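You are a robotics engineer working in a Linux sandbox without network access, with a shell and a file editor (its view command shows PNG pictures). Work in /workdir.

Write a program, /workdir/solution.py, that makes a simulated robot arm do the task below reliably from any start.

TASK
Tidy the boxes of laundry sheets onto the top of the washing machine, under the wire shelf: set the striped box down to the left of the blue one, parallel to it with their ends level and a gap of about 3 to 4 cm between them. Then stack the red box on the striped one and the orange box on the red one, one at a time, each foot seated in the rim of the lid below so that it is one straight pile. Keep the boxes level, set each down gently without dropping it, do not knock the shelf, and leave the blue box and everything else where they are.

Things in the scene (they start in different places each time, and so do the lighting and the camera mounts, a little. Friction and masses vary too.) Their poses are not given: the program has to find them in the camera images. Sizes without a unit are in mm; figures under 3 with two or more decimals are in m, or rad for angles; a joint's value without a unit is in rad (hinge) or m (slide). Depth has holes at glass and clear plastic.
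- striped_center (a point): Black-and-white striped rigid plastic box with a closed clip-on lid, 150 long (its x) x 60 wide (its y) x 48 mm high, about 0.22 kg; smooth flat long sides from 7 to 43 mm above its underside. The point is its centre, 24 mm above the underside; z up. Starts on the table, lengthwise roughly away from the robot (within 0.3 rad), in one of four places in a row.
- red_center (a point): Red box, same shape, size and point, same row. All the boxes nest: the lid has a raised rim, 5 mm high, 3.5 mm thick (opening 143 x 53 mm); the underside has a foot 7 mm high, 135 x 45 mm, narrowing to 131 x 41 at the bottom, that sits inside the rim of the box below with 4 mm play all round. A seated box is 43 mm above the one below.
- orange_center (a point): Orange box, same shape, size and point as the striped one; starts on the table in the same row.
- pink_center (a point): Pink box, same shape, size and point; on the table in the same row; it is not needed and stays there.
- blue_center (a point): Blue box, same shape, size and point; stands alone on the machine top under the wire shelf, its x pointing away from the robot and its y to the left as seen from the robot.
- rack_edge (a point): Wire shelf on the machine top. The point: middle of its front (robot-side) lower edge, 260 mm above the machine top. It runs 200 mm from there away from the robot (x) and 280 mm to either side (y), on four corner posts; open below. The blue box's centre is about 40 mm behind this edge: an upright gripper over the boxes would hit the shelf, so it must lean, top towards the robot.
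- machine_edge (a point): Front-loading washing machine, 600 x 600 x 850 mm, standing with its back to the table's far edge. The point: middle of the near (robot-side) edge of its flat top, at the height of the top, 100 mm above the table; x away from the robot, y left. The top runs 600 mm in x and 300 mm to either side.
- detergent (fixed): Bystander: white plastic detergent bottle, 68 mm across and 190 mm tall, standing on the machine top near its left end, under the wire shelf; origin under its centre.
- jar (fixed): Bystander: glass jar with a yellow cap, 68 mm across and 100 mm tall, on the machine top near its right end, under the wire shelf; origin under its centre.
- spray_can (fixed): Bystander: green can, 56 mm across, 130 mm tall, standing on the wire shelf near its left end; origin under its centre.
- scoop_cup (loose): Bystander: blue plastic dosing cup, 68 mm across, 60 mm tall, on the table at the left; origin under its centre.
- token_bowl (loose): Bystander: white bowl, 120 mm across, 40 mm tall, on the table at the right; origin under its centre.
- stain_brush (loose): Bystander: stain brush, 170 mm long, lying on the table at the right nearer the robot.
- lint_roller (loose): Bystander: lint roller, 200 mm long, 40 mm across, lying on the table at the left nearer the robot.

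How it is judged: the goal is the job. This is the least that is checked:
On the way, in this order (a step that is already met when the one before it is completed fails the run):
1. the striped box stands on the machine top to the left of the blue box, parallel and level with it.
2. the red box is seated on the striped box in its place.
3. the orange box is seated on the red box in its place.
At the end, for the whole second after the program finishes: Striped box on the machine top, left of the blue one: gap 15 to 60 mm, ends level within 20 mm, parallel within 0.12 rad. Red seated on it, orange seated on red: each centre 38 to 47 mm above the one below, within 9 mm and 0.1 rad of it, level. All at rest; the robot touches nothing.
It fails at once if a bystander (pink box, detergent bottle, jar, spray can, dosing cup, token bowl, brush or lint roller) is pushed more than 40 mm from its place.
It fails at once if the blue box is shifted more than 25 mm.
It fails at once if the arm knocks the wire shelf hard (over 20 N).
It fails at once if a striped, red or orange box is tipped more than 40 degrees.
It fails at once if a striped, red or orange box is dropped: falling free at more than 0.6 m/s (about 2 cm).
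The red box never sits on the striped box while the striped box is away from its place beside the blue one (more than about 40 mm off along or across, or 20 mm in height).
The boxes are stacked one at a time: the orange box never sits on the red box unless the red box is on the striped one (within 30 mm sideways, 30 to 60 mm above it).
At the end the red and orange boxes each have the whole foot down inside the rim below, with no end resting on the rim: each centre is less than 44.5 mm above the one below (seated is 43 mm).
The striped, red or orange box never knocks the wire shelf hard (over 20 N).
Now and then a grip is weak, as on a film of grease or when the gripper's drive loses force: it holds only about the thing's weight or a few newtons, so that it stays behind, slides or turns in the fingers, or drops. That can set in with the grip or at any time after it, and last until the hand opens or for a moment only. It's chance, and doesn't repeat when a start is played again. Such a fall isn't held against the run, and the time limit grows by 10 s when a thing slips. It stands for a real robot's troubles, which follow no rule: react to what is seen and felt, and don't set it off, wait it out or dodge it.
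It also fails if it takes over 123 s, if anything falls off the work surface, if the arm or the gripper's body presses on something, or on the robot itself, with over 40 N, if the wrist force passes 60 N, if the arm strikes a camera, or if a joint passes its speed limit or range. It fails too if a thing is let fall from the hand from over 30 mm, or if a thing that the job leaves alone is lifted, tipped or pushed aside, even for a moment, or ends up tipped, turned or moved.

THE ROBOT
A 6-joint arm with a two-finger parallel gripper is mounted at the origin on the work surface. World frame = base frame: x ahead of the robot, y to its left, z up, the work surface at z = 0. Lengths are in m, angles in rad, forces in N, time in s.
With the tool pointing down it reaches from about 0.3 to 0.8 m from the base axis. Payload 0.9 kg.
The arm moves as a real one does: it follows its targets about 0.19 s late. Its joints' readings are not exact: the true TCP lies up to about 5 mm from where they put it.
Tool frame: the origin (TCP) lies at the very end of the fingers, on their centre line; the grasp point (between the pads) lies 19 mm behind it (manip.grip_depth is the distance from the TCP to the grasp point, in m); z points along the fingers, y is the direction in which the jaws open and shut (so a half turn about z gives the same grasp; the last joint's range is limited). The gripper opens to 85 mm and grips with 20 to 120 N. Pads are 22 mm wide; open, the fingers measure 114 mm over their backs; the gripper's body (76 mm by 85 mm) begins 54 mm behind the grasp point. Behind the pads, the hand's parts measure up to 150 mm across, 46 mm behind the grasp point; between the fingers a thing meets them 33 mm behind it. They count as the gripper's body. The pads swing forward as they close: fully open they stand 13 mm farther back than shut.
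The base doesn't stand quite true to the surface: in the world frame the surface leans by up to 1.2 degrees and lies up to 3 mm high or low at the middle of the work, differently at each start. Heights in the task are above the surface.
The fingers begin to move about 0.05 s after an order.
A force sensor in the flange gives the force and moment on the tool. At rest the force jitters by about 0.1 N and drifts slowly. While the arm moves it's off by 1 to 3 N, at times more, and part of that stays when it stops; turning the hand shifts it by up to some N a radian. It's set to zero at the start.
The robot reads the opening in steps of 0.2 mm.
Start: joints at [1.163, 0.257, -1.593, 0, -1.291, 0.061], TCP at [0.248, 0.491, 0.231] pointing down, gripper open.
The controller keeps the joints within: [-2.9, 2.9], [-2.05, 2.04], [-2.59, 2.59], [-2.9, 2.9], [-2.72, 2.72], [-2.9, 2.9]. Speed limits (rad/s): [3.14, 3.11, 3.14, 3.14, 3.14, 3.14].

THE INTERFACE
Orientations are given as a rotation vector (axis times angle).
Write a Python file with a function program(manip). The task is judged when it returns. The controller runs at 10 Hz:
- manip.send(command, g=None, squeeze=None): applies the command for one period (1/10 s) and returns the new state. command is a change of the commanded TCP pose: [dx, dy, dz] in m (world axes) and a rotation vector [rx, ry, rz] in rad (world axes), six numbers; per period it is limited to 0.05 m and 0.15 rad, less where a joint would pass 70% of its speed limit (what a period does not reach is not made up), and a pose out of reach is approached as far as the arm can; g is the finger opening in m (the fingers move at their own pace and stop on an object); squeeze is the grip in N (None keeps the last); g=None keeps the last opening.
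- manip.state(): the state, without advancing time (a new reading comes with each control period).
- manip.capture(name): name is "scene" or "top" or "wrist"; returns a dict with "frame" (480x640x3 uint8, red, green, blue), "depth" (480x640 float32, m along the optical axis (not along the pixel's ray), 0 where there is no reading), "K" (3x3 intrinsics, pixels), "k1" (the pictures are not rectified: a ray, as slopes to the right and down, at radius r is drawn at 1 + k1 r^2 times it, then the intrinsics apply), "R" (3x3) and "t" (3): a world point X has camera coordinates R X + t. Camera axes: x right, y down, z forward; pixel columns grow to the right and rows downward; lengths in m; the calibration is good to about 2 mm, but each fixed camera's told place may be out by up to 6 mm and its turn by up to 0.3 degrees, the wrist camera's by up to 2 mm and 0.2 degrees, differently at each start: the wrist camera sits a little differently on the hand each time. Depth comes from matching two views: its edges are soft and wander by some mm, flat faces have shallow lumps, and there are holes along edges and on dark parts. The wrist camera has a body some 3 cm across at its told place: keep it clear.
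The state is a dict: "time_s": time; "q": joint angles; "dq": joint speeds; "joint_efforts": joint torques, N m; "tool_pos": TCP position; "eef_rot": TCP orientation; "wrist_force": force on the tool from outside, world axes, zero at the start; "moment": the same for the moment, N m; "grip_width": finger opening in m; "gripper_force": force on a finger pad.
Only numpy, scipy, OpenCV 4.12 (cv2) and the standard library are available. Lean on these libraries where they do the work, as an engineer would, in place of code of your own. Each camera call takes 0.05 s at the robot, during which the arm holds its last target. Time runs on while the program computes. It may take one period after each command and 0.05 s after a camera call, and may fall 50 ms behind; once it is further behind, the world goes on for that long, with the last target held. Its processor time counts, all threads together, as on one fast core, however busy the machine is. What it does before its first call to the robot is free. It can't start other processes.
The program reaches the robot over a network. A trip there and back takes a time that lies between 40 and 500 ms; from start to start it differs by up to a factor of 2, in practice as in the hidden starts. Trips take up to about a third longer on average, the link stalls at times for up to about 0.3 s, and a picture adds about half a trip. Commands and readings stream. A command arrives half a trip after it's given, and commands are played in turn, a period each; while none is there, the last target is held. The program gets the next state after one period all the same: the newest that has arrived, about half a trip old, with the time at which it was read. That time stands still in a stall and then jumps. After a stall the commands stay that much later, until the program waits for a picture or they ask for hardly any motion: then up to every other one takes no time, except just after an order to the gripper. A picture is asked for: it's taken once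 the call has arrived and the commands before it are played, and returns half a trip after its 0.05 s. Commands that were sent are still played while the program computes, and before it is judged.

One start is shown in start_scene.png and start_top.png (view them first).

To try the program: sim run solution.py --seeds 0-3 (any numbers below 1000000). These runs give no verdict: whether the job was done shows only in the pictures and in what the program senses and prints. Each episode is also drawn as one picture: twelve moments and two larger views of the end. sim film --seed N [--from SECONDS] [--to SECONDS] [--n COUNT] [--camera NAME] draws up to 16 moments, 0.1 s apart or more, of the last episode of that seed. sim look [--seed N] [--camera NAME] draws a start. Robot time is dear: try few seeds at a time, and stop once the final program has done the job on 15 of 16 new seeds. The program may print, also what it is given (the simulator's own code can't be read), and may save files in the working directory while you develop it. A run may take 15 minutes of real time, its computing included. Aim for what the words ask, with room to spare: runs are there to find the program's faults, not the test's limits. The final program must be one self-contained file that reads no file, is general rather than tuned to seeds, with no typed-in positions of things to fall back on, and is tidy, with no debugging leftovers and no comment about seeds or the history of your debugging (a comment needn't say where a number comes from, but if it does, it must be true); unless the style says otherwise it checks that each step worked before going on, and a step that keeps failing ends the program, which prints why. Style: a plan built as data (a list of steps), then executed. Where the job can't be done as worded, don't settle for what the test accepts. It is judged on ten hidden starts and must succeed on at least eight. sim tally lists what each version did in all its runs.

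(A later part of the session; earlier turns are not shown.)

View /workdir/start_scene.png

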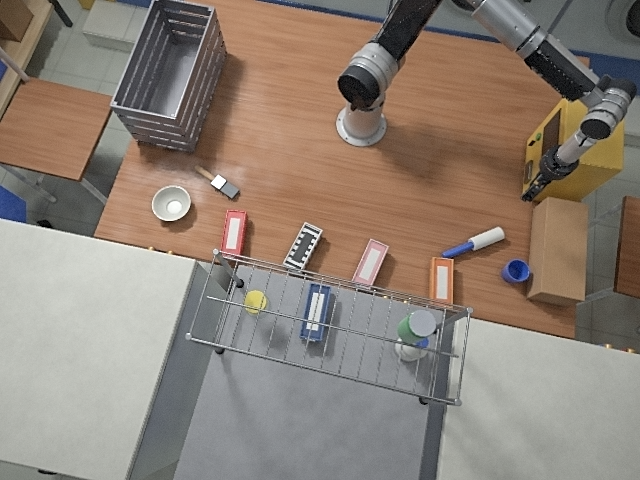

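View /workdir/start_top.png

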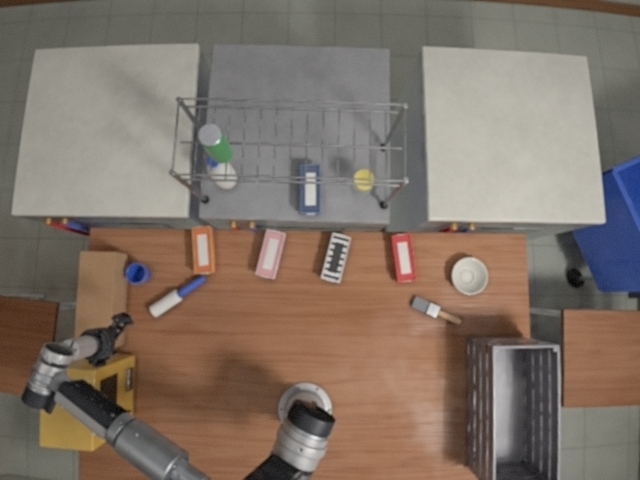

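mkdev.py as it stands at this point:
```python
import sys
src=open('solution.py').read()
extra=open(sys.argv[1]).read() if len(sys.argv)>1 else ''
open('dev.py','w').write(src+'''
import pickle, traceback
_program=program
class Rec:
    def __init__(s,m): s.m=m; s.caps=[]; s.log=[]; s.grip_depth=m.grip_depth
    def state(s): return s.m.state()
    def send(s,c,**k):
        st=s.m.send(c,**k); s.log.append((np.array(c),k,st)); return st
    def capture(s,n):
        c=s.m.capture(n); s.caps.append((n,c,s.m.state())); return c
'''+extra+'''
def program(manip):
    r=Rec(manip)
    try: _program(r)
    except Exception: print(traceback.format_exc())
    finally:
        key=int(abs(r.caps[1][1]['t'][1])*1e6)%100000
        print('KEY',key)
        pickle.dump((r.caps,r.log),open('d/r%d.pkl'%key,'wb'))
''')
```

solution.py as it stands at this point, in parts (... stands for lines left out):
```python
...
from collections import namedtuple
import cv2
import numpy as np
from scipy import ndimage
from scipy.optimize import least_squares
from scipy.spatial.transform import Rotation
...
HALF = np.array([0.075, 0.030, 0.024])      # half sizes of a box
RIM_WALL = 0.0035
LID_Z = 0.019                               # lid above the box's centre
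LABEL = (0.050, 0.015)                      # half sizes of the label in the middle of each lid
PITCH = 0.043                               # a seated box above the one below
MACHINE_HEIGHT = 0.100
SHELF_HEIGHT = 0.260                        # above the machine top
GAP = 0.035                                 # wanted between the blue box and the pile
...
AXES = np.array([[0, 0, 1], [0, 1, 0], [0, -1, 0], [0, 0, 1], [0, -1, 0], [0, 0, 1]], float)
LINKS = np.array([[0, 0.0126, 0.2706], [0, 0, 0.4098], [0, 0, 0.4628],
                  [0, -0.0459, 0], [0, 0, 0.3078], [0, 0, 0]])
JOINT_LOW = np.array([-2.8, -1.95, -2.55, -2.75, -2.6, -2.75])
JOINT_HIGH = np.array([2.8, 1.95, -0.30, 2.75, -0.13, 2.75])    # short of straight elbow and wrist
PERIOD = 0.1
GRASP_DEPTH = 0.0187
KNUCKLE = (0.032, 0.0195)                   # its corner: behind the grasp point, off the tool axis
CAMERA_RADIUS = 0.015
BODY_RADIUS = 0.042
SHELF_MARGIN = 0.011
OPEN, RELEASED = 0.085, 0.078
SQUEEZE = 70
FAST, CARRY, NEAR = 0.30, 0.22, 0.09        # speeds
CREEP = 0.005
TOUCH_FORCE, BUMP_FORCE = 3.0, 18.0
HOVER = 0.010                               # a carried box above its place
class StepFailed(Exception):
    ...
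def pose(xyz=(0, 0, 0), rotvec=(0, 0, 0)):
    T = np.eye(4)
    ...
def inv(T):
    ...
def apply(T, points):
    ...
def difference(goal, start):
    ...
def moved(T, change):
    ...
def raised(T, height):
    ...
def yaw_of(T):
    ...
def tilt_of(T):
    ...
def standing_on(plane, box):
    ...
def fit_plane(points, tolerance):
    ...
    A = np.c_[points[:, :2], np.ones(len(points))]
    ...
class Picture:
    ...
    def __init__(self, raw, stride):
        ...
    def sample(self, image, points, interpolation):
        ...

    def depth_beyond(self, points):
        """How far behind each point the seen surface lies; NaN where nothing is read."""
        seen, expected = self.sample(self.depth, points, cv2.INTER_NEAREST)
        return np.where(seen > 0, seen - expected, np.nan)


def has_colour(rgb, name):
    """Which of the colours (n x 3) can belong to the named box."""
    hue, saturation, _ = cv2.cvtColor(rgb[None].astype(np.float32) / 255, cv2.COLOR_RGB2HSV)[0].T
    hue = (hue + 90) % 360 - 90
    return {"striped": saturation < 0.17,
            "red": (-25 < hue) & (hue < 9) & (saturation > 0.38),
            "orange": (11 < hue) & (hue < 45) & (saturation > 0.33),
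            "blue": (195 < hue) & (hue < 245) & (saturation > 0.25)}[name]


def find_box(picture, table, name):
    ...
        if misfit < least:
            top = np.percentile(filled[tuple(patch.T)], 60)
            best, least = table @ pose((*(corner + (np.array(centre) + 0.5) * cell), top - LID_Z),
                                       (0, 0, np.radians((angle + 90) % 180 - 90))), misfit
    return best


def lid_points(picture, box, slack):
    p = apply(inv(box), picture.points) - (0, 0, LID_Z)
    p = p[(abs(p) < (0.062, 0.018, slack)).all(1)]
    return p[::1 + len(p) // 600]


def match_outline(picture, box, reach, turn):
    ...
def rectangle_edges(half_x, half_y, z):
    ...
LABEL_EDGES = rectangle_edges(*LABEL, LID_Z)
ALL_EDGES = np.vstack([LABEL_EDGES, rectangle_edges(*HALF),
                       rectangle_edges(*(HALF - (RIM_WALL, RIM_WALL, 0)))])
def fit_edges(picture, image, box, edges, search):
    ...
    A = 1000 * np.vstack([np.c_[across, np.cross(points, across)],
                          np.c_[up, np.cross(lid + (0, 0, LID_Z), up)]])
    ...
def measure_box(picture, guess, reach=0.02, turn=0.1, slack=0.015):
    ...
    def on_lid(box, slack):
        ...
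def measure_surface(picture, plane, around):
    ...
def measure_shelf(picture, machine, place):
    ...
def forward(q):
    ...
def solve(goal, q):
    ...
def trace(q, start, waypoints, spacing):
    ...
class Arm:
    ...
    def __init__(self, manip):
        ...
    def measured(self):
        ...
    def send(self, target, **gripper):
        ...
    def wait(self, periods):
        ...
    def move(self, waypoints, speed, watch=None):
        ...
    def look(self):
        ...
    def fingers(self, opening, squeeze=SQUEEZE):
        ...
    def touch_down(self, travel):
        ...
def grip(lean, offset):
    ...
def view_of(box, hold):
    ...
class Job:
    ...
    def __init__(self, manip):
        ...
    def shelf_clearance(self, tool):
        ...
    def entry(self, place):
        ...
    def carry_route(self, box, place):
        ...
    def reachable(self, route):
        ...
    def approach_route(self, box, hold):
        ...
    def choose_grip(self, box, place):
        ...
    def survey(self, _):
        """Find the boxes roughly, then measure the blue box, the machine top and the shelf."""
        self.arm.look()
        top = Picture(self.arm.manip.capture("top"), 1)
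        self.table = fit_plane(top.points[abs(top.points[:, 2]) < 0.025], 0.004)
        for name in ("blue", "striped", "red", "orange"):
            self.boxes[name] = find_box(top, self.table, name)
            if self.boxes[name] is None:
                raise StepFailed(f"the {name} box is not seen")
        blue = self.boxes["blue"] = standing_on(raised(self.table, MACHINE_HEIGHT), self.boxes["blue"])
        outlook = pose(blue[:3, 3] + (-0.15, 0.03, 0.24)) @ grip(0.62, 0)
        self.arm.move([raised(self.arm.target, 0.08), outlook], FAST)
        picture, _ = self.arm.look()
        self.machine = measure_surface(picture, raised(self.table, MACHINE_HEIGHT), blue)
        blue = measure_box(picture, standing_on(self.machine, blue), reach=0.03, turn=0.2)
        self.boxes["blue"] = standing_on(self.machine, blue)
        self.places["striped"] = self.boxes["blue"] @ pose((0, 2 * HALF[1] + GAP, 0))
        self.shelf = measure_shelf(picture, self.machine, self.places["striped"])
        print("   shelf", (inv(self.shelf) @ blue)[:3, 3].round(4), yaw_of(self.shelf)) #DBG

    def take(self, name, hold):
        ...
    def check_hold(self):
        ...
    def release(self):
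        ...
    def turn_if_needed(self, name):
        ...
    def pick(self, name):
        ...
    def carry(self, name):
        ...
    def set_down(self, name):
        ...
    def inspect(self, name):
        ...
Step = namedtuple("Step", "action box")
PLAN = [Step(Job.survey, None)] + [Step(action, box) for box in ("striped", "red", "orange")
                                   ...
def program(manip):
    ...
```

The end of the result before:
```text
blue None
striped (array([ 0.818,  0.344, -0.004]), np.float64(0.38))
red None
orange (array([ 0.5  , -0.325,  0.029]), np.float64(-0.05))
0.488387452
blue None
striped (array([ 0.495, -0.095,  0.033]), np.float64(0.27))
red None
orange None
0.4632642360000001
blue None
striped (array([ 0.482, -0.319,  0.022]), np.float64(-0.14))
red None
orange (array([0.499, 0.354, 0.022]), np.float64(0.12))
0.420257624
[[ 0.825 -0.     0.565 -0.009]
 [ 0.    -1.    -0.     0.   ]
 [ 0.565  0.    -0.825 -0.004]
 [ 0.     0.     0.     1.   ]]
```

```bash
cd /workdir; cat > t3.py <<'E'
from solution import *
import pickle,glob,time
rows=[]
for f in sorted(glob.glob('d/c*.pkl')):
    d=pickle.load(open(f,'rb'));t=time.process_time();pic=Picture(d['top'],1)
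    table=fit_plane(pic.points[abs(pic.points[:, 2]) < 0.025], 0.004)
    cell, corner, shape = 0.004, np.array([0.1, -0.6]), (200, 300)
    p = apply(inv(table), pic.points)
    cells = np.floor((p[:, :2] - corner) / cell).astype(int)
    inside = ((cells >= 0) & (cells < shape)).all(1) & (-0.02 < p[:, 2]) & (p[:, 2] < 0.26)
    order = np.flatnonzero(inside)[np.argsort(p[inside, 2])]
    height=np.zeros(shape,np.float32);col=np.zeros(shape+(3,),np.uint8)
    height[tuple(cells[order].T)] = p[order, 2];col[tuple(cells[order].T)]=pic.colours[order]
    filled = cv2.morphologyEx(height, cv2.MORPH_CLOSE, np.ones((3, 3)))
    proud = cv2.morphologyEx(filled, cv2.MORPH_TOPHAT, np.ones((35, 35))) > 0.028
    m=np.zeros_like(col)
    for n,c in dict(striped=(255,255,255),red=(255,0,0),orange=(255,160,0),blue=(0,0,255)).items(): m[has_colour(col.reshape(-1,3),n).reshape(shape)&proud]=c
    rows.append(np.hstack([col[::-1,::-1],np.dstack([proud*255]*3).astype(np.uint8)[::-1,::-1],m[::-1,::-1]]))
cv2.imwrite('a.png',cv2.resize(np.vstack(rows)[...,::-1],None,fx=2,fy=2,interpolation=0))
E
python3 t3.py
```

View /workdir/a.png

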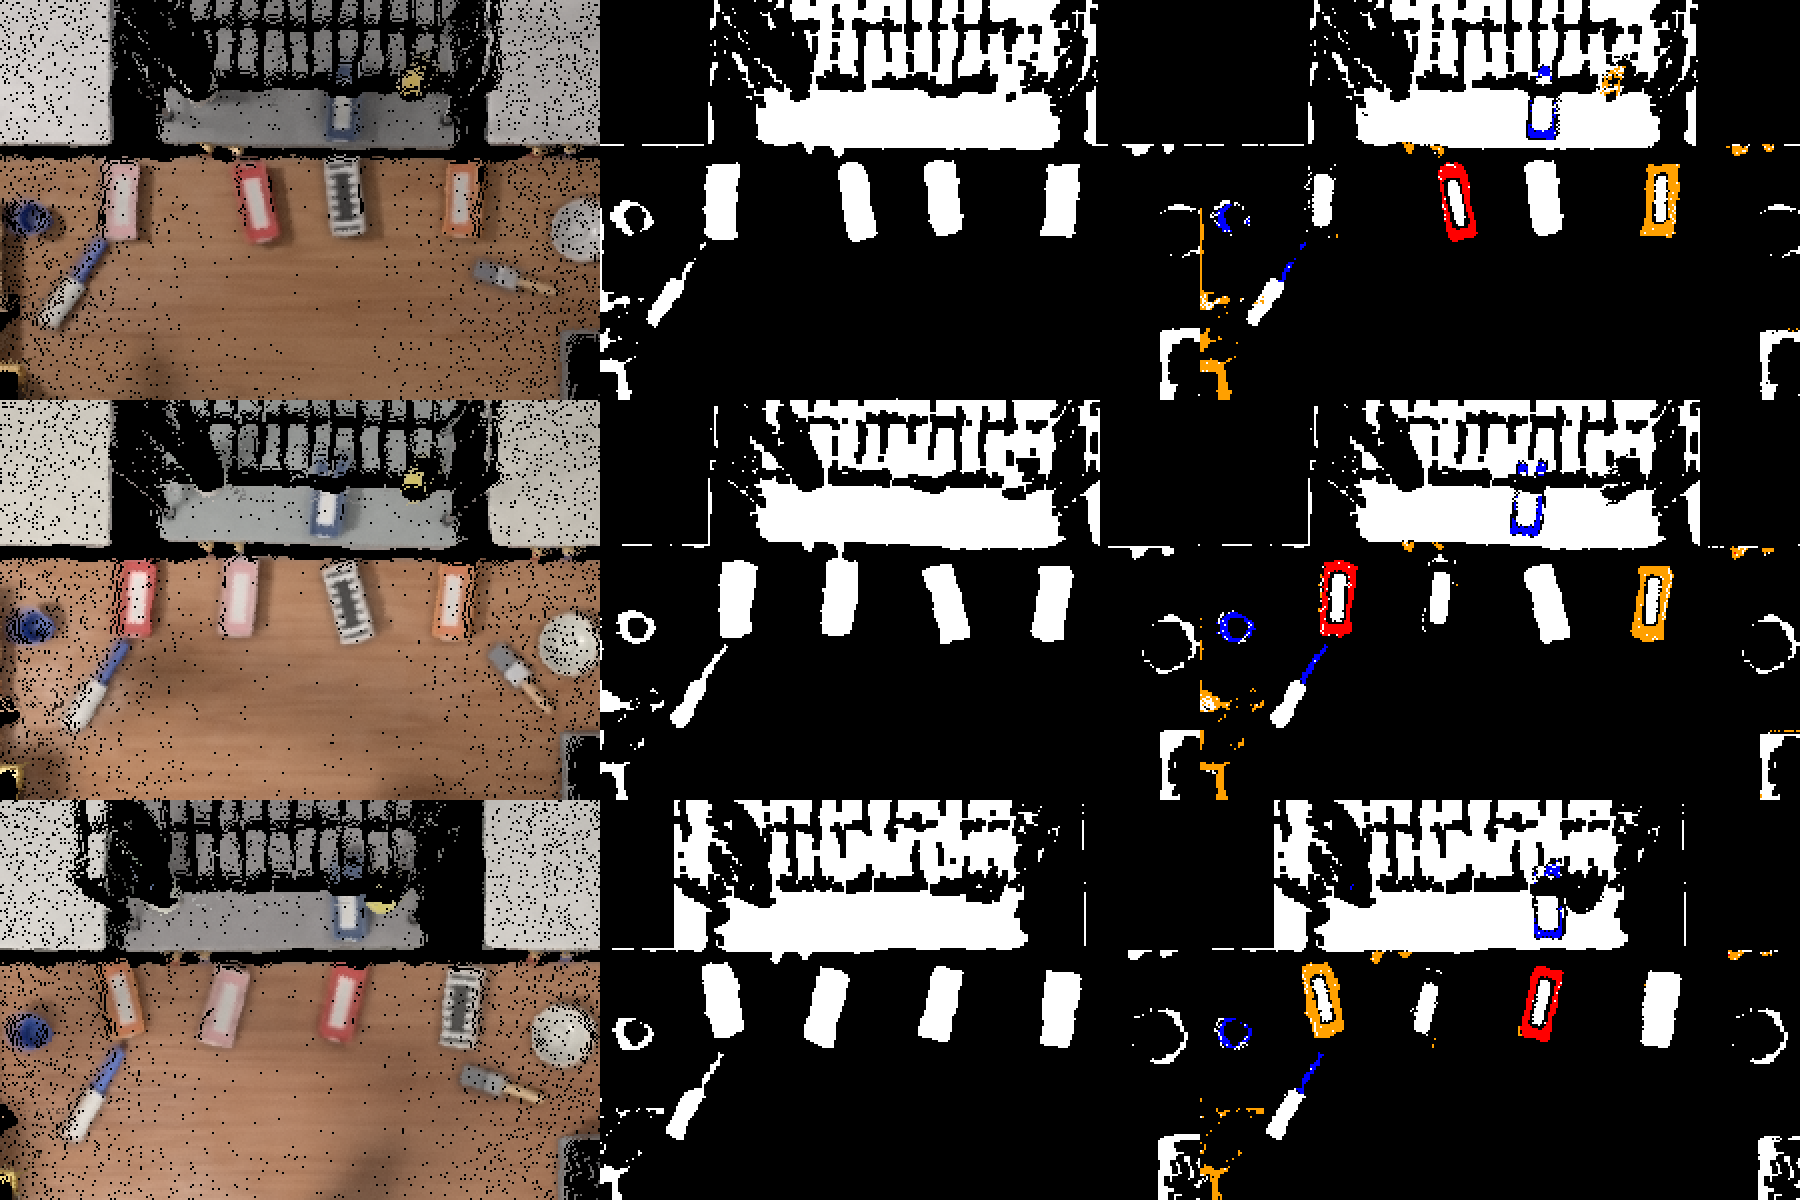

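```bash
cd /workdir; cat > ed.py <<'E'
import re
s=open('solution.py').read()
a=s.index('def has_colour');b=s.index('def lid_points')
s=s[:a]+'''def colour_name(colours):
    """Name of the box whose top has these colours (n x 3); its whitest part sets the white balance."""
    colours = colours.astype(np.float32) + 1
    whiteness = colours.min(1)
    colours /= colours[whiteness >= np.percentile(whiteness, 85)].mean(0)
    strength = np.ptp(colours, axis=1)
    tint = np.median(colours[strength >= np.median(strength)], axis=0)
    hue, saturation, _ = cv2.cvtColor(tint[None, None], cv2.COLOR_RGB2HSV)[0, 0]
    print("   colour", round(hue), round(saturation, 2)) #DBG
    if saturation < 0.09:
        return "striped"
    if 150 < hue < 280:
        return "blue"
    if saturation < 0.33:
        return "pink"
    return "orange" if 11 < hue <= 150 else "red"


def find_boxes(picture, table):
    """Rough poses, by name, of box-sized patches that stand above the table or the machine top."""
    cell, corner, shape = 0.004, np.array([0.1, -0.6]), (200, 300)
    p = apply(inv(table), picture.points)
    cells = np.floor((p[:, :2] - corner) / cell).astype(int)
    inside = ((cells >= 0) & (cells < shape)).all(1)
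    found = {}
    for low, high in ((0.03, 0.09), (MACHINE_HEIGHT + 0.03, MACHINE_HEIGHT + 0.16)):
        band = np.flatnonzero(inside & (low < p[:, 2]) & (p[:, 2] < high))
        mask = np.zeros(shape, np.uint8)
        mask[tuple(cells[band].T)] = 1
        for operation, size in ((cv2.MORPH_CLOSE, 3), (cv2.MORPH_OPEN, 9)):
            mask = cv2.morphologyEx(mask, operation, cv2.getStructuringElement(cv2.MORPH_ELLIPSE, (size, size)))
        labels, count = ndimage.label(mask)
        for label in range(1, count + 1):
            centre, (length, width), angle = cv2.minAreaRect(np.argwhere(labels == label).astype(np.float32))
            if length < width:
                length, width, angle = width, length, angle + 90
            if not (0.12 < length * cell < 0.175 and 0.04 < width * cell < 0.085):
                continue
            patch = band[labels[tuple(cells[band].T)] == label]
            top = np.median(p[patch, 2])
            found[colour_name(picture.colours[patch[p[patch, 2] > top - 0.008]])] = table @ pose(
                (*(corner + (np.array(centre) + 0.5) * cell), top - LID_Z),
                (0, 0, np.radians((angle + 90) % 180 - 90)))
    return found


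def find_blue(picture, machine):
    """Rough pose of the blue box from its near end, which the shelf does not hide."""
    p = apply(inv(machine), picture.points)
    red, _, blue = picture.colours.T.astype(float)
    p = p[(0.025 < p[:, 2]) & (p[:, 2] < 0.06) & (blue > 1.25 * red)]
    if len(p) < 30:
        raise StepFailed("the blue box is not seen")
    p = p[np.linalg.norm(p - np.median(p, axis=0), axis=1) < 0.1]
    return machine @ pose((np.percentile(p[:, 0], 3) + HALF[0], np.percentile(p[:, 1], (5, 95)).mean(), HALF[2]))


'''+s[b:]
a=s.index('        for name in ("blue", "striped"');b=s.index('        outlook =')
s=s[:a]+'''        self.boxes = find_boxes(top, self.table)
        for name in ("striped", "red", "orange"):
            if name not in self.boxes:
                raise StepFailed(f"the {name} box is not seen")
        blue = find_blue(top, raised(self.table, MACHINE_HEIGHT))
'''+s[b:]
open('solution.py','w').write(s)
E
python3 ed.py; cat > t2.py <<'E'
from solution import *
import pickle,glob,time
for f in sorted(glob.glob('d/c*.pkl')):
    d=pickle.load(open(f,'rb'));t=time.process_time();top=Picture(d['top'],1)
    table=fit_plane(top.points[abs(top.points[:, 2]) < 0.025], 0.004)
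    for n,b in find_boxes(top,table).items():print(n,b[:3,3].round(3),round(yaw_of(b),2))
    print(find_blue(top,raised(table,.1))[:3,3],time.process_time()-t)
E
python3 t2.py && python3 mkdev.py && sim run dev.py --seeds 0
```

```text
   colour 1 0.5
   colour 355 0.15
   colour 19 0.48
   colour 22 0.05
red [0.497 0.085 0.034] 0.14
pink [0.496 0.356 0.037] -0.0
orange [ 0.5   -0.325  0.026] -0.05
striped [ 0.504 -0.087  0.031] 0.12
[ 0.69683416 -0.08630684  0.13224864] 0.22909845900000003
   colour 21 0.46
   colour 22 0.03
   colour 2 0.47
   colour 356 0.17
orange [ 0.493 -0.304  0.025] -0.15
striped [ 0.495 -0.095  0.029] 0.29
red [0.502 0.324 0.031] 0.0
pink [0.505 0.118 0.03 ] -0.11
[ 0.70713986 -0.05668713  0.12792222] 0.20809283
   colour 358 0.17
   colour 23 0.05
   colour 2 0.48
   colour 21 0.47
pink [0.484 0.147 0.019] -0.23
striped [ 0.483 -0.318  0.018] -0.18
red [ 0.493 -0.081  0.019] -0.24
orange [0.499 0.353 0.02 ] 0.06
[ 0.70261321 -0.09690188  0.11595636] 0.19362400000000002
seed 0: ran (28.15 s, 0.52 s of it while the program computed)
  peaks (forces smoothed over 0.04 s; joint_speed as a share of its limit): {'wrist_N': 11.51, 'joint_speed': 0.41}
  printed:
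    survey None 0.0
       t=0.6 lag [-0.1 -0.2 -0.2 -0.5  0.2  0. ] q [ 1.16  0.26 -1.59  0.   -1.29  0.06]
       colour 30 0.04
       colour 21 0.46
       colour 1 0.46
       colour 356 0.17
       t=4.5 lag [ 0.6 -1.5 -1.2  0.8  0.9 -2.5] q [ 0.02 -0.18 -1.87 -0.01 -0.82  0.02]
       fit 51 158 [690.6 -61.6 122.2] [ 0.007  0.01  -0.098]
       shelf [ 0.0399 -0.085  -0.2357] -0.02030563563323645
    turn_if_needed striped 4.5
       grip 26.0 0.0
    pick striped 4.5
       t=6.8 lag [-1.7  0.2 -3.4  0.1  3.4  0.1] q [-0.3   0.16 -2.16  0.57 -0.51 -1.06]
       fit 29 134 [482.5 -98.3  24.6] [0.021 0.011 0.274]
       width 0.059187000000000003 78.78841817378998 [ 3.2 -0.3 13.3]
       t=9.7 lag [-0.3  1.  -0.2 -0.2  1.7  2.7] q [-0.3   0.24 -2.16  0.63 -0.44 -1.1 ]
       fit 36 114 [ 483.3 -100.2   39.3] [0.019 0.012 0.27 ]
       slip [ 0.5 -0.9 -0.6 -1.6  2.3 -0.5] 0.059187000000000003 77.54340559244156
    carry striped 9.7
       t=12.2 lag [ 1.   0.4 -1.4 -0.3  2.2 -1.3] q [ 0.23  0.06 -2.15 -0.27 -0.51  0.54]
       fit 36 114 [524.7  49.7 143.7] [ 0.01   0.007 -0.097]
       slip [ 0.   0.  -0.   0.8 -0.7 -0.2] 0.059187000000000003 77.31185048818588
    set_down striped 12.2
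       t=14.5 lag [ 0.6 -0.5 -0.6  0.4  1.  -0.5] q [ 0.13  0.45 -1.68 -0.17 -0.58  0.35]
       fit 36 114 [699.3  33.5 133.2] [ 0.008  0.01  -0.098]
       slip [ 0.   0.  -0.   0.5  1.  -0.3] 0.059187000000000003 77.30802208185196
       clear 0.011919475343299575
         0.0 -0.8 [ 3.2 -4.3  0.1] [-0.06  0.3  -0.1 ]
         0.5 -0.7 [ 3.6 -4.5  0.4] [-0.07  0.28 -0.12]
         1.0 -0.7 [ 3.4 -4.2  0.1] [-0.07  0.3  -0.11]
         1.5 -0.7 [ 3.1 -4.5  0.3] [-0.08  0.3  -0.1 ]
         2.0 -0.8 [ 3.3 -4.8 -0. ] [-0.09  0.3  -0.12]
         2.5 -0.9 [ 3.9 -4.4 -0. ] [-0.08  0.29 -0.12]
         3.0 -0.6 [ 4.1 -4.1  0.4] [-0.07  0.29 -0.12]
         3.5 -0.3 [ 3.6 -4.1  0.2] [-0.08  0.3  -0.1 ]
         4.0 0.4 [ 3.8 -3.7  0.2] [-0.07  0.29 -0.1 ]
         4.5 1.0 [ 4.  -4.1  0.6] [-0.06  0.27 -0.1 ]
         5.0 1.9 [ 3.8 -4.1  0.5] [-0.05  0.29 -0.11]
         5.5 2.3 [ 3.8 -4.2  0.7] [-0.07  0.28 -0.09]
         6.0 2.9 [ 3.8 -4.2  0.8] [-0.06  0.28 -0.11]
         6.5 3.2 [ 3.2 -4.4  0.7] [-0.06  0.29 -0.09]
         7.0 4.0 [ 3.8 -3.7  0.6] [-0.04  0.27 -0.1 ]
         7.5 4.4 [ 3.9 -3.9  0.5] [-0.05  0.26 -0.08]
         8.0 5.0 [ 3.6 -3.7  0.6] [-0.05  0.28 -0.11]
         8.5 5.6 [ 4.1 -4.   0.5] [-0.07  0.27 -0.09]
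         9.0 5.9 [ 3.3 -4.6  2.6] [-0.05  0.33 -0.11]
         9.5 5.9 [ 3.4 -4.5  4.2] [-0.02  0.34 -0.08]
       t=17.9 lag [-1.5 -0.3  0.2 -0.1  5.  -0.1] q [ 0.13  0.46 -1.68 -0.18 -0.56  0.36]
       fit 36 118 [701.3  33.2 126.1] [ 0.008  0.011 -0.098]
       slip [-0.1 -0.  -0.  -0.4  6.   0.4] 0.059187000000000003 78.7548753619194
       placed [ 1.4  0.3  0.8 -0.4  1.   0.5] [ 2.6 -4.2 12.5]
    inspect striped 18.5
       t=20.3 lag [ 0.3 -0.6 -0.9  0.3  2.  -0.7] q [ 0.15  0.34 -1.75 -0.2  -0.58  0.38]
       clear 0.020032206924620724
       fit 48 148 [700.8  33.3 125.3] [ 0.015  0.011 -0.096]
       result [0.8 0.4 2.7 6.4 1.3 2. ]
    turn_if_needed red 21.0
       grip 29.0 0.014
    pick red 21.0
       t=23.7 lag [-0.1 -2.  -4.2 -0.9  3.1 -1.8] q [ 0.81  0.32 -2.08 -0.8  -0.5   1.48]
       fit 48 173 [496.  317.4  29.5] [ 0.006  0.005 -0.061]
       width 0.059187000000000003 78.06738674640656 [ 2.7 -4.  12.6]
       t=26.7 lag [-0.1  3.2  5.   1.8 -2.6  3.5] q [ 0.79  0.4  -2.08 -0.9  -0.47  1.63]
       fit 36 136 [496.  313.4  30.1] [ 0.011  0.009 -0.063]
       slip [-0.1 -0.8 -9.5  6.7  1.6  1.4] 0.058644 79.5170795917511
    the box slipped in the fingers
    KEY 54374
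seed 0 drawn, picture: /workdir/pics/film_5_0.png
1 run
```

```bash
cd /workdir; cat > lg.py <<'E'
import pickle,sys,numpy as np
np.set_printoptions(suppress=True,linewidth=200)
caps,log=pickle.load(open('d/r%s.pkl'%sys.argv[1],'rb'))
p=caps[0][2]['tool_pos'].copy()
for c,k,s in log:
    p=p+c[:3]
    if float(sys.argv[2])<s['time_s']<float(sys.argv[3]): print('%.2f'%s['time_s'],(p*1000).round(1),(s['tool_pos']*1000).round(1),s['wrist_force'].round(1),s['moment'].round(2),round(s['grip_width']*1000,1),round(s['gripper_force'],1),k or '')
E
python3 lg.py 54374 6 10; echo; python3 lg.py 54374 17 19; echo; python3 lg.py 54374 22.8 28
cat > sh.py <<'E'
import pickle,sys,numpy as np,cv2
caps,log=pickle.load(open('d/r%s.pkl'%sys.argv[1],'rb'))
idx=[int(a) for a in sys.argv[2:]] or range(len(caps))
ims=[]
for i in idx:
    im=caps[i][1]['frame'][...,::-1].copy();cv2.putText(im,'%d t=%.1f'%(i%len(caps),caps[i][2]['time_s']),(5,25),0,.8,(0,255,255),2);ims.append(cv2.resize(im,(480,360),interpolation=cv2.INTER_AREA))
while len(ims)%4: ims.append(ims[0]*0)
cv2.imwrite('a.png',np.vstack([np.hstack(ims[i:i+4]) for i in range(0,len(ims),4)]))
E
python3 sh.py 54374
```

View /workdir/a.png

```text
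6.10 [490.7 -96.2  64.5] [496.5 -96.2 152.4] [ 3.5 -1.6  3.6] [-0.12  0.16 -0.07] 85.1 0.0 
6.21 [490.7 -96.2  64.5] [495.6 -96.5 120.6] [ 2.  -3.2  2.8] [-0.14  0.17 -0.09] 85.1 0.0 
6.30 [490.7 -96.2  64.5] [494.7 -96.5  96.4] [ 1.8 -3.6  1.9] [-0.12  0.17 -0.08] 85.1 0.0 
6.89 [490.6 -96.1  62.2] [491.3 -96.3  65.7] [ 3.1 -2.2  3. ] [-0.13  0.15 -0.06] 85.1 0.0 
6.97 [490.5 -95.9  55.5] [491.1 -96.2  65.4] [ 2.7 -2.2  2.6] [-0.12  0.15 -0.08] 85.1 0.0 
7.10 [490.4 -95.8  46.5] [491.  -96.2  65.1] [ 2.9 -1.9  2.6] [-0.11  0.15 -0.06] 85.1 0.0 
7.21 [490.3 -95.7  37.5] [490.9 -96.3  64.4] [ 2.9 -2.   2.7] [-0.11  0.15 -0.07] 85.1 0.0 
7.31 [490.3 -95.7  28.5] [490.9 -96.8  62. ] [ 3.5 -2.4  2.7] [-0.14  0.14 -0.1 ] 85.1 0.0 
7.41 [490.3 -95.7  20.6] [490.6 -97.3  57.4] [ 2.8 -2.   3. ] [-0.1   0.16 -0.08] 85.1 0.0 
7.51 [490.3 -95.7  16. ] [490.5 -97.4  50.8] [ 3.  -1.8  2.6] [-0.13  0.13 -0.08] 85.1 0.0 
7.61 [490.3 -95.7  14.8] [490.4 -96.7  42.4] [ 3.1 -2.3  2.1] [-0.12  0.14 -0.07] 85.1 0.0 
7.72 [490.3 -95.7  14.8] [490.3 -96.1  32.9] [ 3.4 -2.   2.2] [-0.11  0.12 -0.09] 85.1 0.0 
7.82 [490.3 -95.7  14.8] [490.2 -95.4  25. ] [ 3.5 -2.2  2.2] [-0.12  0.12 -0.08] 85.1 0.0 
7.90 [490.3 -95.7  14.8] [490.  -94.9  20.1] [ 3.3 -1.8  2.6] [-0.13  0.13 -0.1 ] 85.1 0.0 {'g': 0.0, 'squeeze': 70}
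7.99 [490.3 -95.7  14.8] [490.  -94.6  16.9] [ 2.7 -3.   2.3] [-0.12  0.16 -0.07] 85.1 0.0 
8.12 [490.3 -95.7  14.8] [490.1 -94.5  15.5] [ 3.2 -2.2  2.7] [-0.12  0.13 -0.09] 85.1 0.0 
8.20 [490.3 -95.7  14.8] [490.3 -94.5  15.3] [ 3.4 -2.4  2.6] [-0.11  0.15 -0.09] 80.5 0.0 
8.28 [490.3 -95.7  14.8] [490.3 -94.6  15.2] [ 3.4 -2.3  2.6] [-0.12  0.14 -0.08] 70.4 0.0 
8.41 [490.3 -95.7  14.8] [490.8 -95.3  15.5] [ 3.  -1.  12.6] [ 0.26 -0.43  0.06] 59.2 78.9 
8.49 [490.3 -95.7  14.8] [490.8 -95.3  15.4] [ 3.2 -0.3 13.3] [ 0.39 -0.46  0.12] 59.2 78.8 
8.60 [490.3 -95.7  17. ] [490.8 -95.3  15.5] [ 3.  -0.2 13.5] [ 0.41 -0.47  0.11] 59.2 78.8 
8.71 [490.3 -95.7  23. ] [490.8 -95.4  15.5] [ 3.1 -0.3 13.4] [ 0.39 -0.46  0.1 ] 59.2 78.8 
8.81 [490.3 -95.7  28.3] [490.8 -95.3  15.4] [ 2.4 -1.1 13.7] [ 0.27 -0.38  0.08] 59.2 78.8 
8.92 [490.3 -95.7  29.8] [490.8 -95.3  15.5] [ 2.3 -1.  13.5] [ 0.28 -0.37  0.06] 59.2 78.8 
8.99 [490.3 -95.7  29.8] [490.8 -95.4  15.5] [ 3.5 -2.3 12.7] [-0.09 -0.54  0.01] 59.2 78.6 
9.10 [490.3 -95.7  29.8] [489.8 -95.6  16.7] [ 2.6 -2.4 -0.4] [-0.18  0.33 -0.08] 59.2 77.6 
9.21 [490.3 -95.7  29.8] [490.  -96.2  22.3] [ 2.6 -3.3 -0.4] [-0.19  0.29 -0.07] 59.2 77.5 
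9.83 [490.3 -95.6  35.3] [490.3 -95.8  29.9] [ 3.2 -3.1  0.3] [-0.18  0.27 -0.09] 59.2 77.5 
9.93 [490.2 -95.5  51.8] [490.3 -95.7  30. ] [ 3.  -2.9  0.1] [-0.19  0.29 -0.09] 59.2 77.5 
9.97 [490.1 -95.3  73.8] [490.3 -95.7  30. ] [ 3.  -3.   0.3] [-0.19  0.27 -0.08] 59.2 77.5 

17.05 [707.9  33.5 113.5] [708.4  33.4 116.9] [ 3.4 -4.5  4.2] [-0.02  0.34 -0.08] 59.2 77.7 
17.12 [707.9  33.5 117.1] [708.5  33.4 116.8] [ 2.9 -4.4  6.3] [ 0.01  0.37 -0.1 ] 59.2 77.9 
17.26 [707.9  33.5 117.1] [708.9  33.5 116.7] [ 2.1 -4.3  9.7] [ 0.08  0.43 -0.09] 59.2 78.4 
17.36 [707.9  33.5 117.1] [709.2  33.5 116.7] [ 1.5 -4.6 11.2] [ 0.1   0.46 -0.06] 59.2 78.6 
17.46 [707.9  33.5 117.1] [709.4  33.5 116.7] [ 1.4 -4.4 12.3] [ 0.12  0.47 -0.07] 59.2 78.7 
18.00 [707.9  33.5 117.1] [709.4  33.5 116.7] [ 2.8 -4.1 12.7] [ 0.17  0.22 -0.08] 59.2 78.8 {'g': 0.078, 'squeeze': 70}
18.12 [707.9  33.5 117.1] [709.4  33.5 116.7] [ 2.7 -4.2 12.6] [ 0.17  0.22 -0.08] 59.2 78.8 
18.18 [707.9  33.5 117.1] [709.4  33.5 116.7] [ 2.9 -4.2 12.4] [ 0.18  0.23 -0.08] 59.2 78.8 
18.28 [707.9  33.5 117.1] [708.7  33.4 116.2] [ 4.  -4.6  1.5] [-0.09  0.16 -0.12] 69.7 0.0 
18.38 [707.9  33.5 117.1] [708.3  33.3 116. ] [ 4.  -4.4  2.6] [-0.1  0.1 -0.1] 77.8 0.0 
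18.52 [707.9  33.5 117.1] [707.9  33.1 115.8] [ 4.2 -4.7  2.6] [-0.09  0.12 -0.1 ] 78.0 0.0 
18.60 [704.2  33.8 117.3] [707.8  33.1 115.7] [ 3.9 -4.5  2.8] [-0.09  0.11 -0.12] 78.0 0.0 
18.72 [693.   34.9 118. ] [707.7  33.2 115.6] [ 4.  -4.4  2.6] [-0.09  0.12 -0.12] 78.0 0.0 
18.82 [678.1  36.4 118.9] [707.6  33.3 115.8] [ 3.9 -3.9  2.3] [-0.09  0.13 -0.1 ] 78.0 0.0 
18.91 [663.3  37.9 119.8] [707.7  33.3 116.6] [ 4.9 -4.6  2.3] [-0.08  0.08 -0.11] 78.0 0.0 

22.82 [483.1 326.   70.5] [489.2 305.9 180.9] [ 4.  -2.3  3.1] [-0.07  0.14 -0.09] 85.1 0.0 
22.93 [483.1 326.   70.5] [487.2 319.2 167.2] [ 3.  -2.2  5. ] [-0.03  0.13 -0.08] 85.1 0.0 
23.01 [483.1 326.   70.5] [486.9 324.4 148.5] [ 2.  -2.1  3.3] [-0.05  0.15 -0.09] 85.1 0.0 
23.15 [483.1 326.   70.5] [485.7 326.6 110.7] [ 3.4 -2.8  2.5] [-0.06  0.18 -0.1 ] 85.1 0.0 
23.81 [483.8 325.2  68.5] [483.4 326.4  71.6] [ 3.7 -3.7  2.8] [-0.08  0.16 -0.11] 85.1 0.0 
23.94 [485.8 322.6  62.6] [483.3 326.2  71.2] [ 4.1 -3.6  2.9] [-0.08  0.15 -0.09] 85.1 0.0 
24.05 [488.5 319.2  54.7] [483.3 326.1  70.9] [ 3.7 -3.5  2.3] [-0.1   0.16 -0.1 ] 85.1 0.0 
24.06 [490.3 316.8  46.5] [483.3 326.1  70.9] [ 3.6 -3.7  2.3] [-0.08  0.14 -0.11] 85.1 0.0 
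24.06 [491.  316.   37.8] [483.3 326.1  70.9] [ 3.6 -3.7  2.3] [-0.08  0.14 -0.11] 85.1 0.0 
24.34 [491.  316.   28.8] [484.6 321.5  62. ] [ 3.8 -4.3  3.9] [-0.06  0.12 -0.11] 85.1 0.0 
24.43 [491.  316.   21.5] [485.5 318.7  56.3] [ 3.4 -4.4  2.8] [-0.1   0.17 -0.13] 85.1 0.0 
24.50 [491.  316.   18.2] [486.5 318.2  54.5] [ 3.1 -4.1  2.4] [-0.07  0.19 -0.09] 85.1 0.0 
24.63 [491.  316.   17.6] [489.2 317.8  50.3] [ 3.5 -3.4  3. ] [-0.08  0.14 -0.13] 85.1 0.0 
24.73 [491.  316.   17.6] [490.4 317.   43.9] [ 2.1 -3.8  3.1] [-0.07  0.15 -0.1 ] 85.1 0.0 
24.85 [491.  316.   17.6] [492.  317.3  34.3] [ 4.  -4.3  2.3] [-0.07  0.15 -0.09] 85.1 0.0 
24.95 [491.  316.   17.6] [492.8 317.8  27.6] [ 4.  -3.8  2.4] [-0.07  0.14 -0.11] 85.1 0.0 {'g': 0.0, 'squeeze': 70}
25.04 [491.  316.   17.6] [492.2 317.   22.4] [ 3.8 -4.5  1.9] [-0.08  0.16 -0.1 ] 85.1 0.0 
25.15 [491.  316.   17.6] [491.6 316.5  19.6] [ 3.8 -4.1  2.4] [-0.07  0.16 -0.1 ] 85.1 0.0 
25.25 [491.  316.   17.6] [491.5 316.5  18.9] [ 4.  -4.3  2.6] [-0.08  0.16 -0.1 ] 75.1 0.0 
25.34 [491.  316.   17.6] [491.4 316.6  18.7] [ 3.5 -2.9  2.8] [ 0.    0.16 -0.08] 62.3 0.1 
25.42 [491.  316.   17.6] [491.7 317.   19. ] [ 3.  -3.8 11.9] [-0.07 -0.27 -0.1 ] 59.2 78.1 
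25.54 [491.  316.   17.6] [491.7 317.   18.9] [ 2.7 -4.  12.6] [-0.12 -0.3  -0.06] 59.2 78.1 
25.60 [491.  316.   19.9] [491.7 317.   18.9] [ 4.7 -3.9  5.9] [-0.08 -0.19 -0.04] 59.2 77.4 
25.75 [491.  316.   25.9] [491.3 316.6  18.4] [ 4.  -3.8  3.7] [-0.04  0.12 -0.06] 59.9 4.2 
25.78 [491.  316.   31.1] [491.3 316.6  18.3] [ 4.3 -3.4  3.4] [-0.04  0.1  -0.07] 59.9 4.0 
25.78 [491.  316.   32.6] [491.3 316.6  18.3] [ 4.3 -3.4  3.4] [-0.04  0.1  -0.07] 59.9 4.0 
26.04 [491.  316.   32.6] [490.4 315.9  17.6] [ 4.  -3.6  3.1] [ 0.    0.12 -0.03] 59.9 4.0 
26.13 [491.  316.   32.6] [489.9 314.3  19.2] [ 4.1 -4.1  1.5] [-0.02  0.16 -0.08] 59.9 3.8 
26.25 [491.  316.   32.6] [490.  313.4  23.5] [ 3.8 -3.9  2. ] [ 0.02  0.19 -0.09] 59.9 3.3
```

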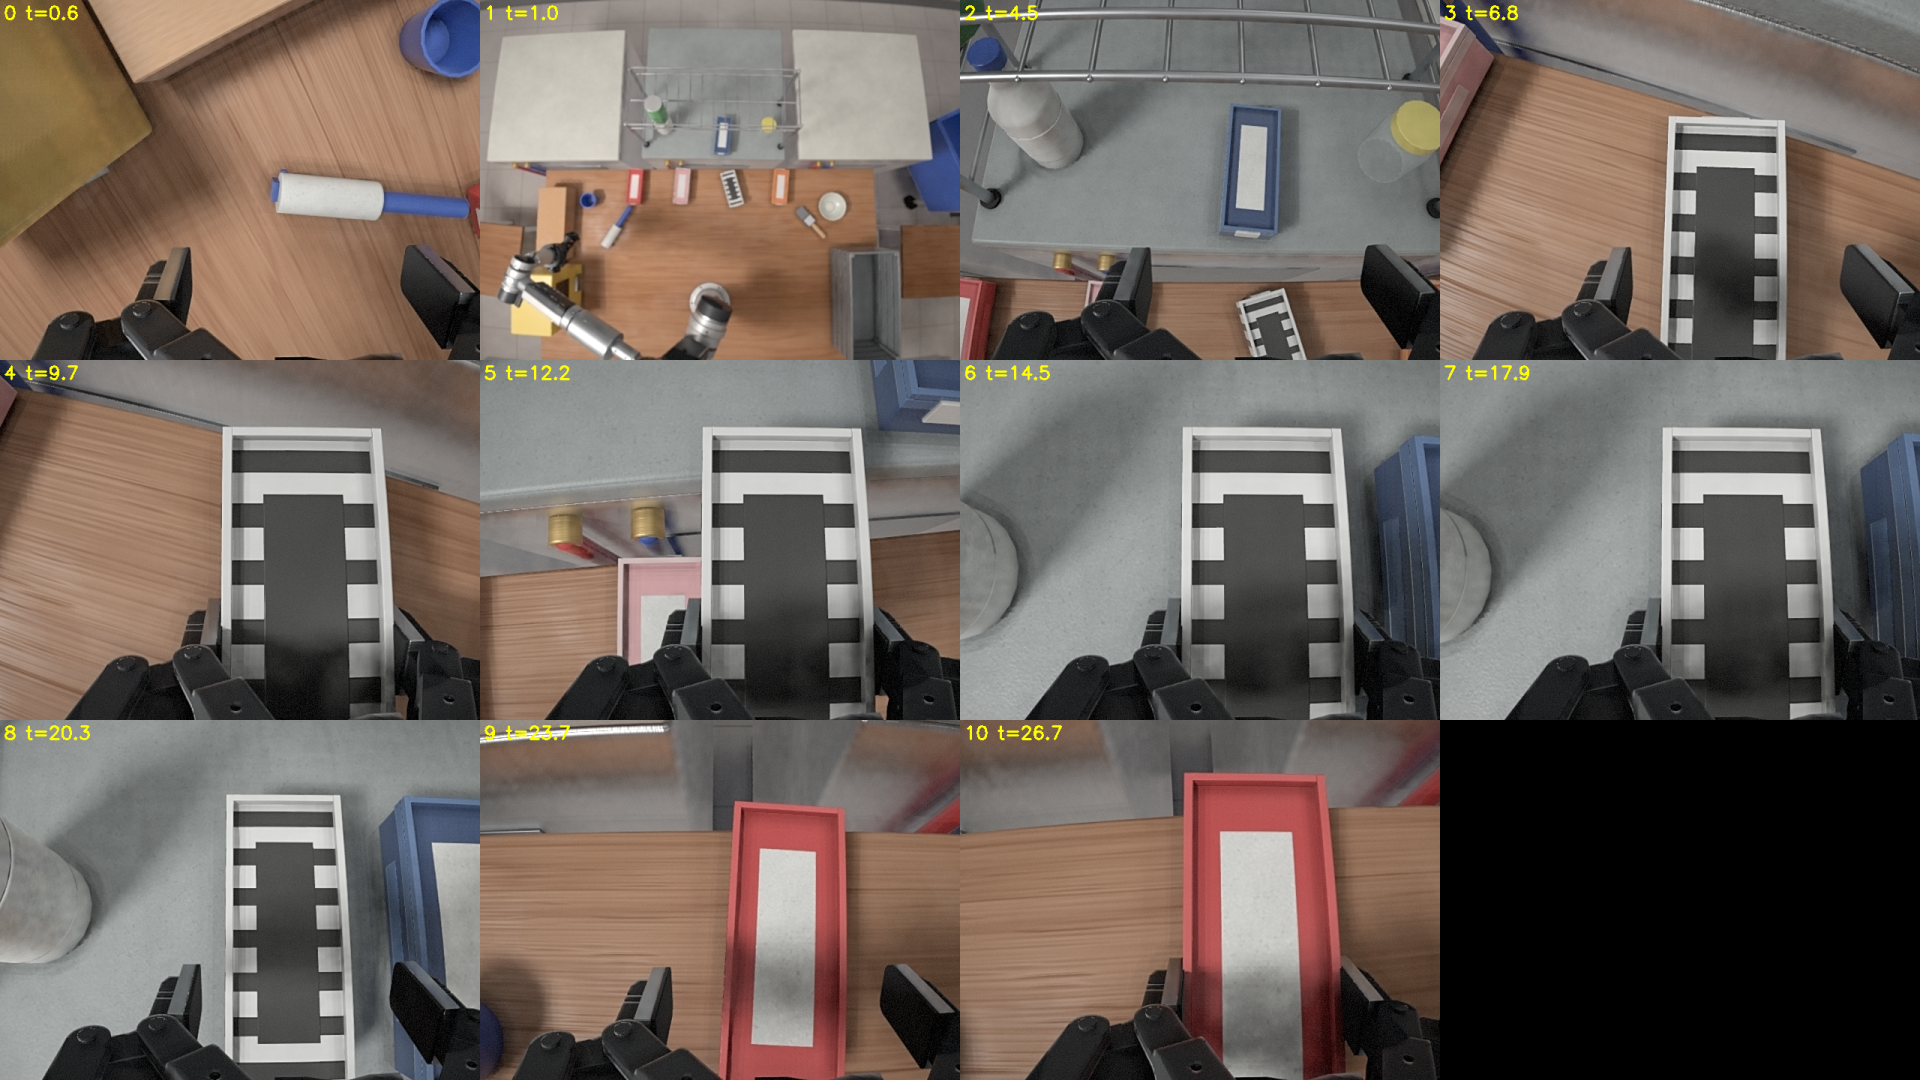

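```bash
cd /workdir; cat > t4.py <<'E'
from solution import *
import pickle,glob
caps,log=pickle.load(open('d/r54374.pkl','rb'))
p=Picture(caps[2][1],1);P=p.points
m=(P[:,2]>.13)&(P[:,2]<.24)&(P[:,1]>.06)&(P[:,1]<.22)&(P[:,0]>.63);print('bottle',np.percentile(P[m],[1,50,99],axis=0))
m=(P[:,2]>.33)&(abs(P[:,1]-.03)<.1)&(P[:,0]<.67)&(P[:,0]>.62);print('rail',np.percentile(P[m],[1,5,25,50,75,99],axis=0))
p=Picture(caps[8][1],2)
s=measure_box(p,pose((.7,.033,.125),(0,0,-.098)))
try:
  b=measure_box(p,pose((.6906,-.0616,.124),(0,0,-.098)),reach=.005,turn=.025);print(inv(b)@s)
except Exception as e: print(e)
for i in (2,7,8):
  p=Picture(caps[i][1],1);T=pose(caps[i][2]['tool_pos'],caps[i][2]['eef_rot']);q=apply(inv(T),p.points);q=q[(np.linalg.norm(q[:,:2],axis=1)<.1)&(abs(q[:,0])<.022)&(q[:,2]<0)&(q[:,1]<-.03)]
  print(caps[i][2]['grip_width'],[(z,np.percentile(q[abs(q[:,2]+z/1000)<.005,1],1).round(3)) for z in range(20,90,10) if (abs(q[:,2]+z/1000)<.005).any()])
for f in sorted(glob.glob('d/c*.pkl')):
    d=pickle.load(open(f,'rb'));P=Picture(d['top'],1).points
    m=(P[:,2]>.17)&(P[:,2]<.27)&(P[:,1]>.08)&(P[:,1]<.3)&(P[:,0]>.655)&(P[:,0]<.72);print('bottle',np.percentile(P[m],[5,50,95],axis=0)[:,1])
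E
python3 t4.py | grep -v '^ *$'
```

```text
bottle [[0.70068519 0.11235457 0.13169529]
 [0.7148572  0.15953356 0.20411021]
 [0.83122492 0.20485107 0.23926242]]
rail [[ 0.65313062 -0.0681196   0.34808114]
 [ 0.65392466 -0.06230212  0.35673381]
 [ 0.65527794 -0.02531681  0.3636566 ]
 [ 0.65654654  0.01638007  0.39838548]
 [ 0.6584446   0.06232883  0.40815135]
 [ 0.66897878  0.12391915  0.40998267]]
   fit 48 148 [700.8  33.4 125.4] [ 0.018  0.009 -0.096]
   fit 28 62 [692.1 -62.  124.9] [-0.007  0.017 -0.1  ]
[[ 9.99970615e-01 -3.82789867e-03 -6.64197827e-03 -8.82737045e-04]
 [ 3.65849953e-03  9.99672406e-01 -2.53317071e-02  9.57786398e-02]
 [ 6.73676961e-03  2.53066630e-02  9.99657036e-01  1.21568474e-03]
 [ 0.00000000e+00  0.00000000e+00  0.00000000e+00  1.00000000e+00]]
0.08543200000000001 [(20, np.float64(-0.087)), (30, np.float64(-0.078)), (40, np.float64(-0.081)), (50, np.float64(-0.081)), (60, np.float64(-0.076)), (70, np.float64(-0.073)), (80, np.float64(-0.072))]
0.059187000000000003 [(20, np.float64(-0.075)), (30, np.float64(-0.077)), (40, np.float64(-0.081)), (50, np.float64(-0.073)), (60, np.float64(-0.062)), (70, np.float64(-0.064)), (80, np.float64(-0.063))]
0.078011 [(20, np.float64(-0.072)), (30, np.float64(-0.084)), (40, np.float64(-0.081)), (50, np.float64(-0.081)), (60, np.float64(-0.071)), (70, np.float64(-0.07)), (80, np.float64(-0.069))]
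bottle [0.17390135 0.20589379 0.27488842]
bottle [0.1089441  0.19383975 0.27700047]
bottle [0.10338119 0.25433146 0.28934666]
```

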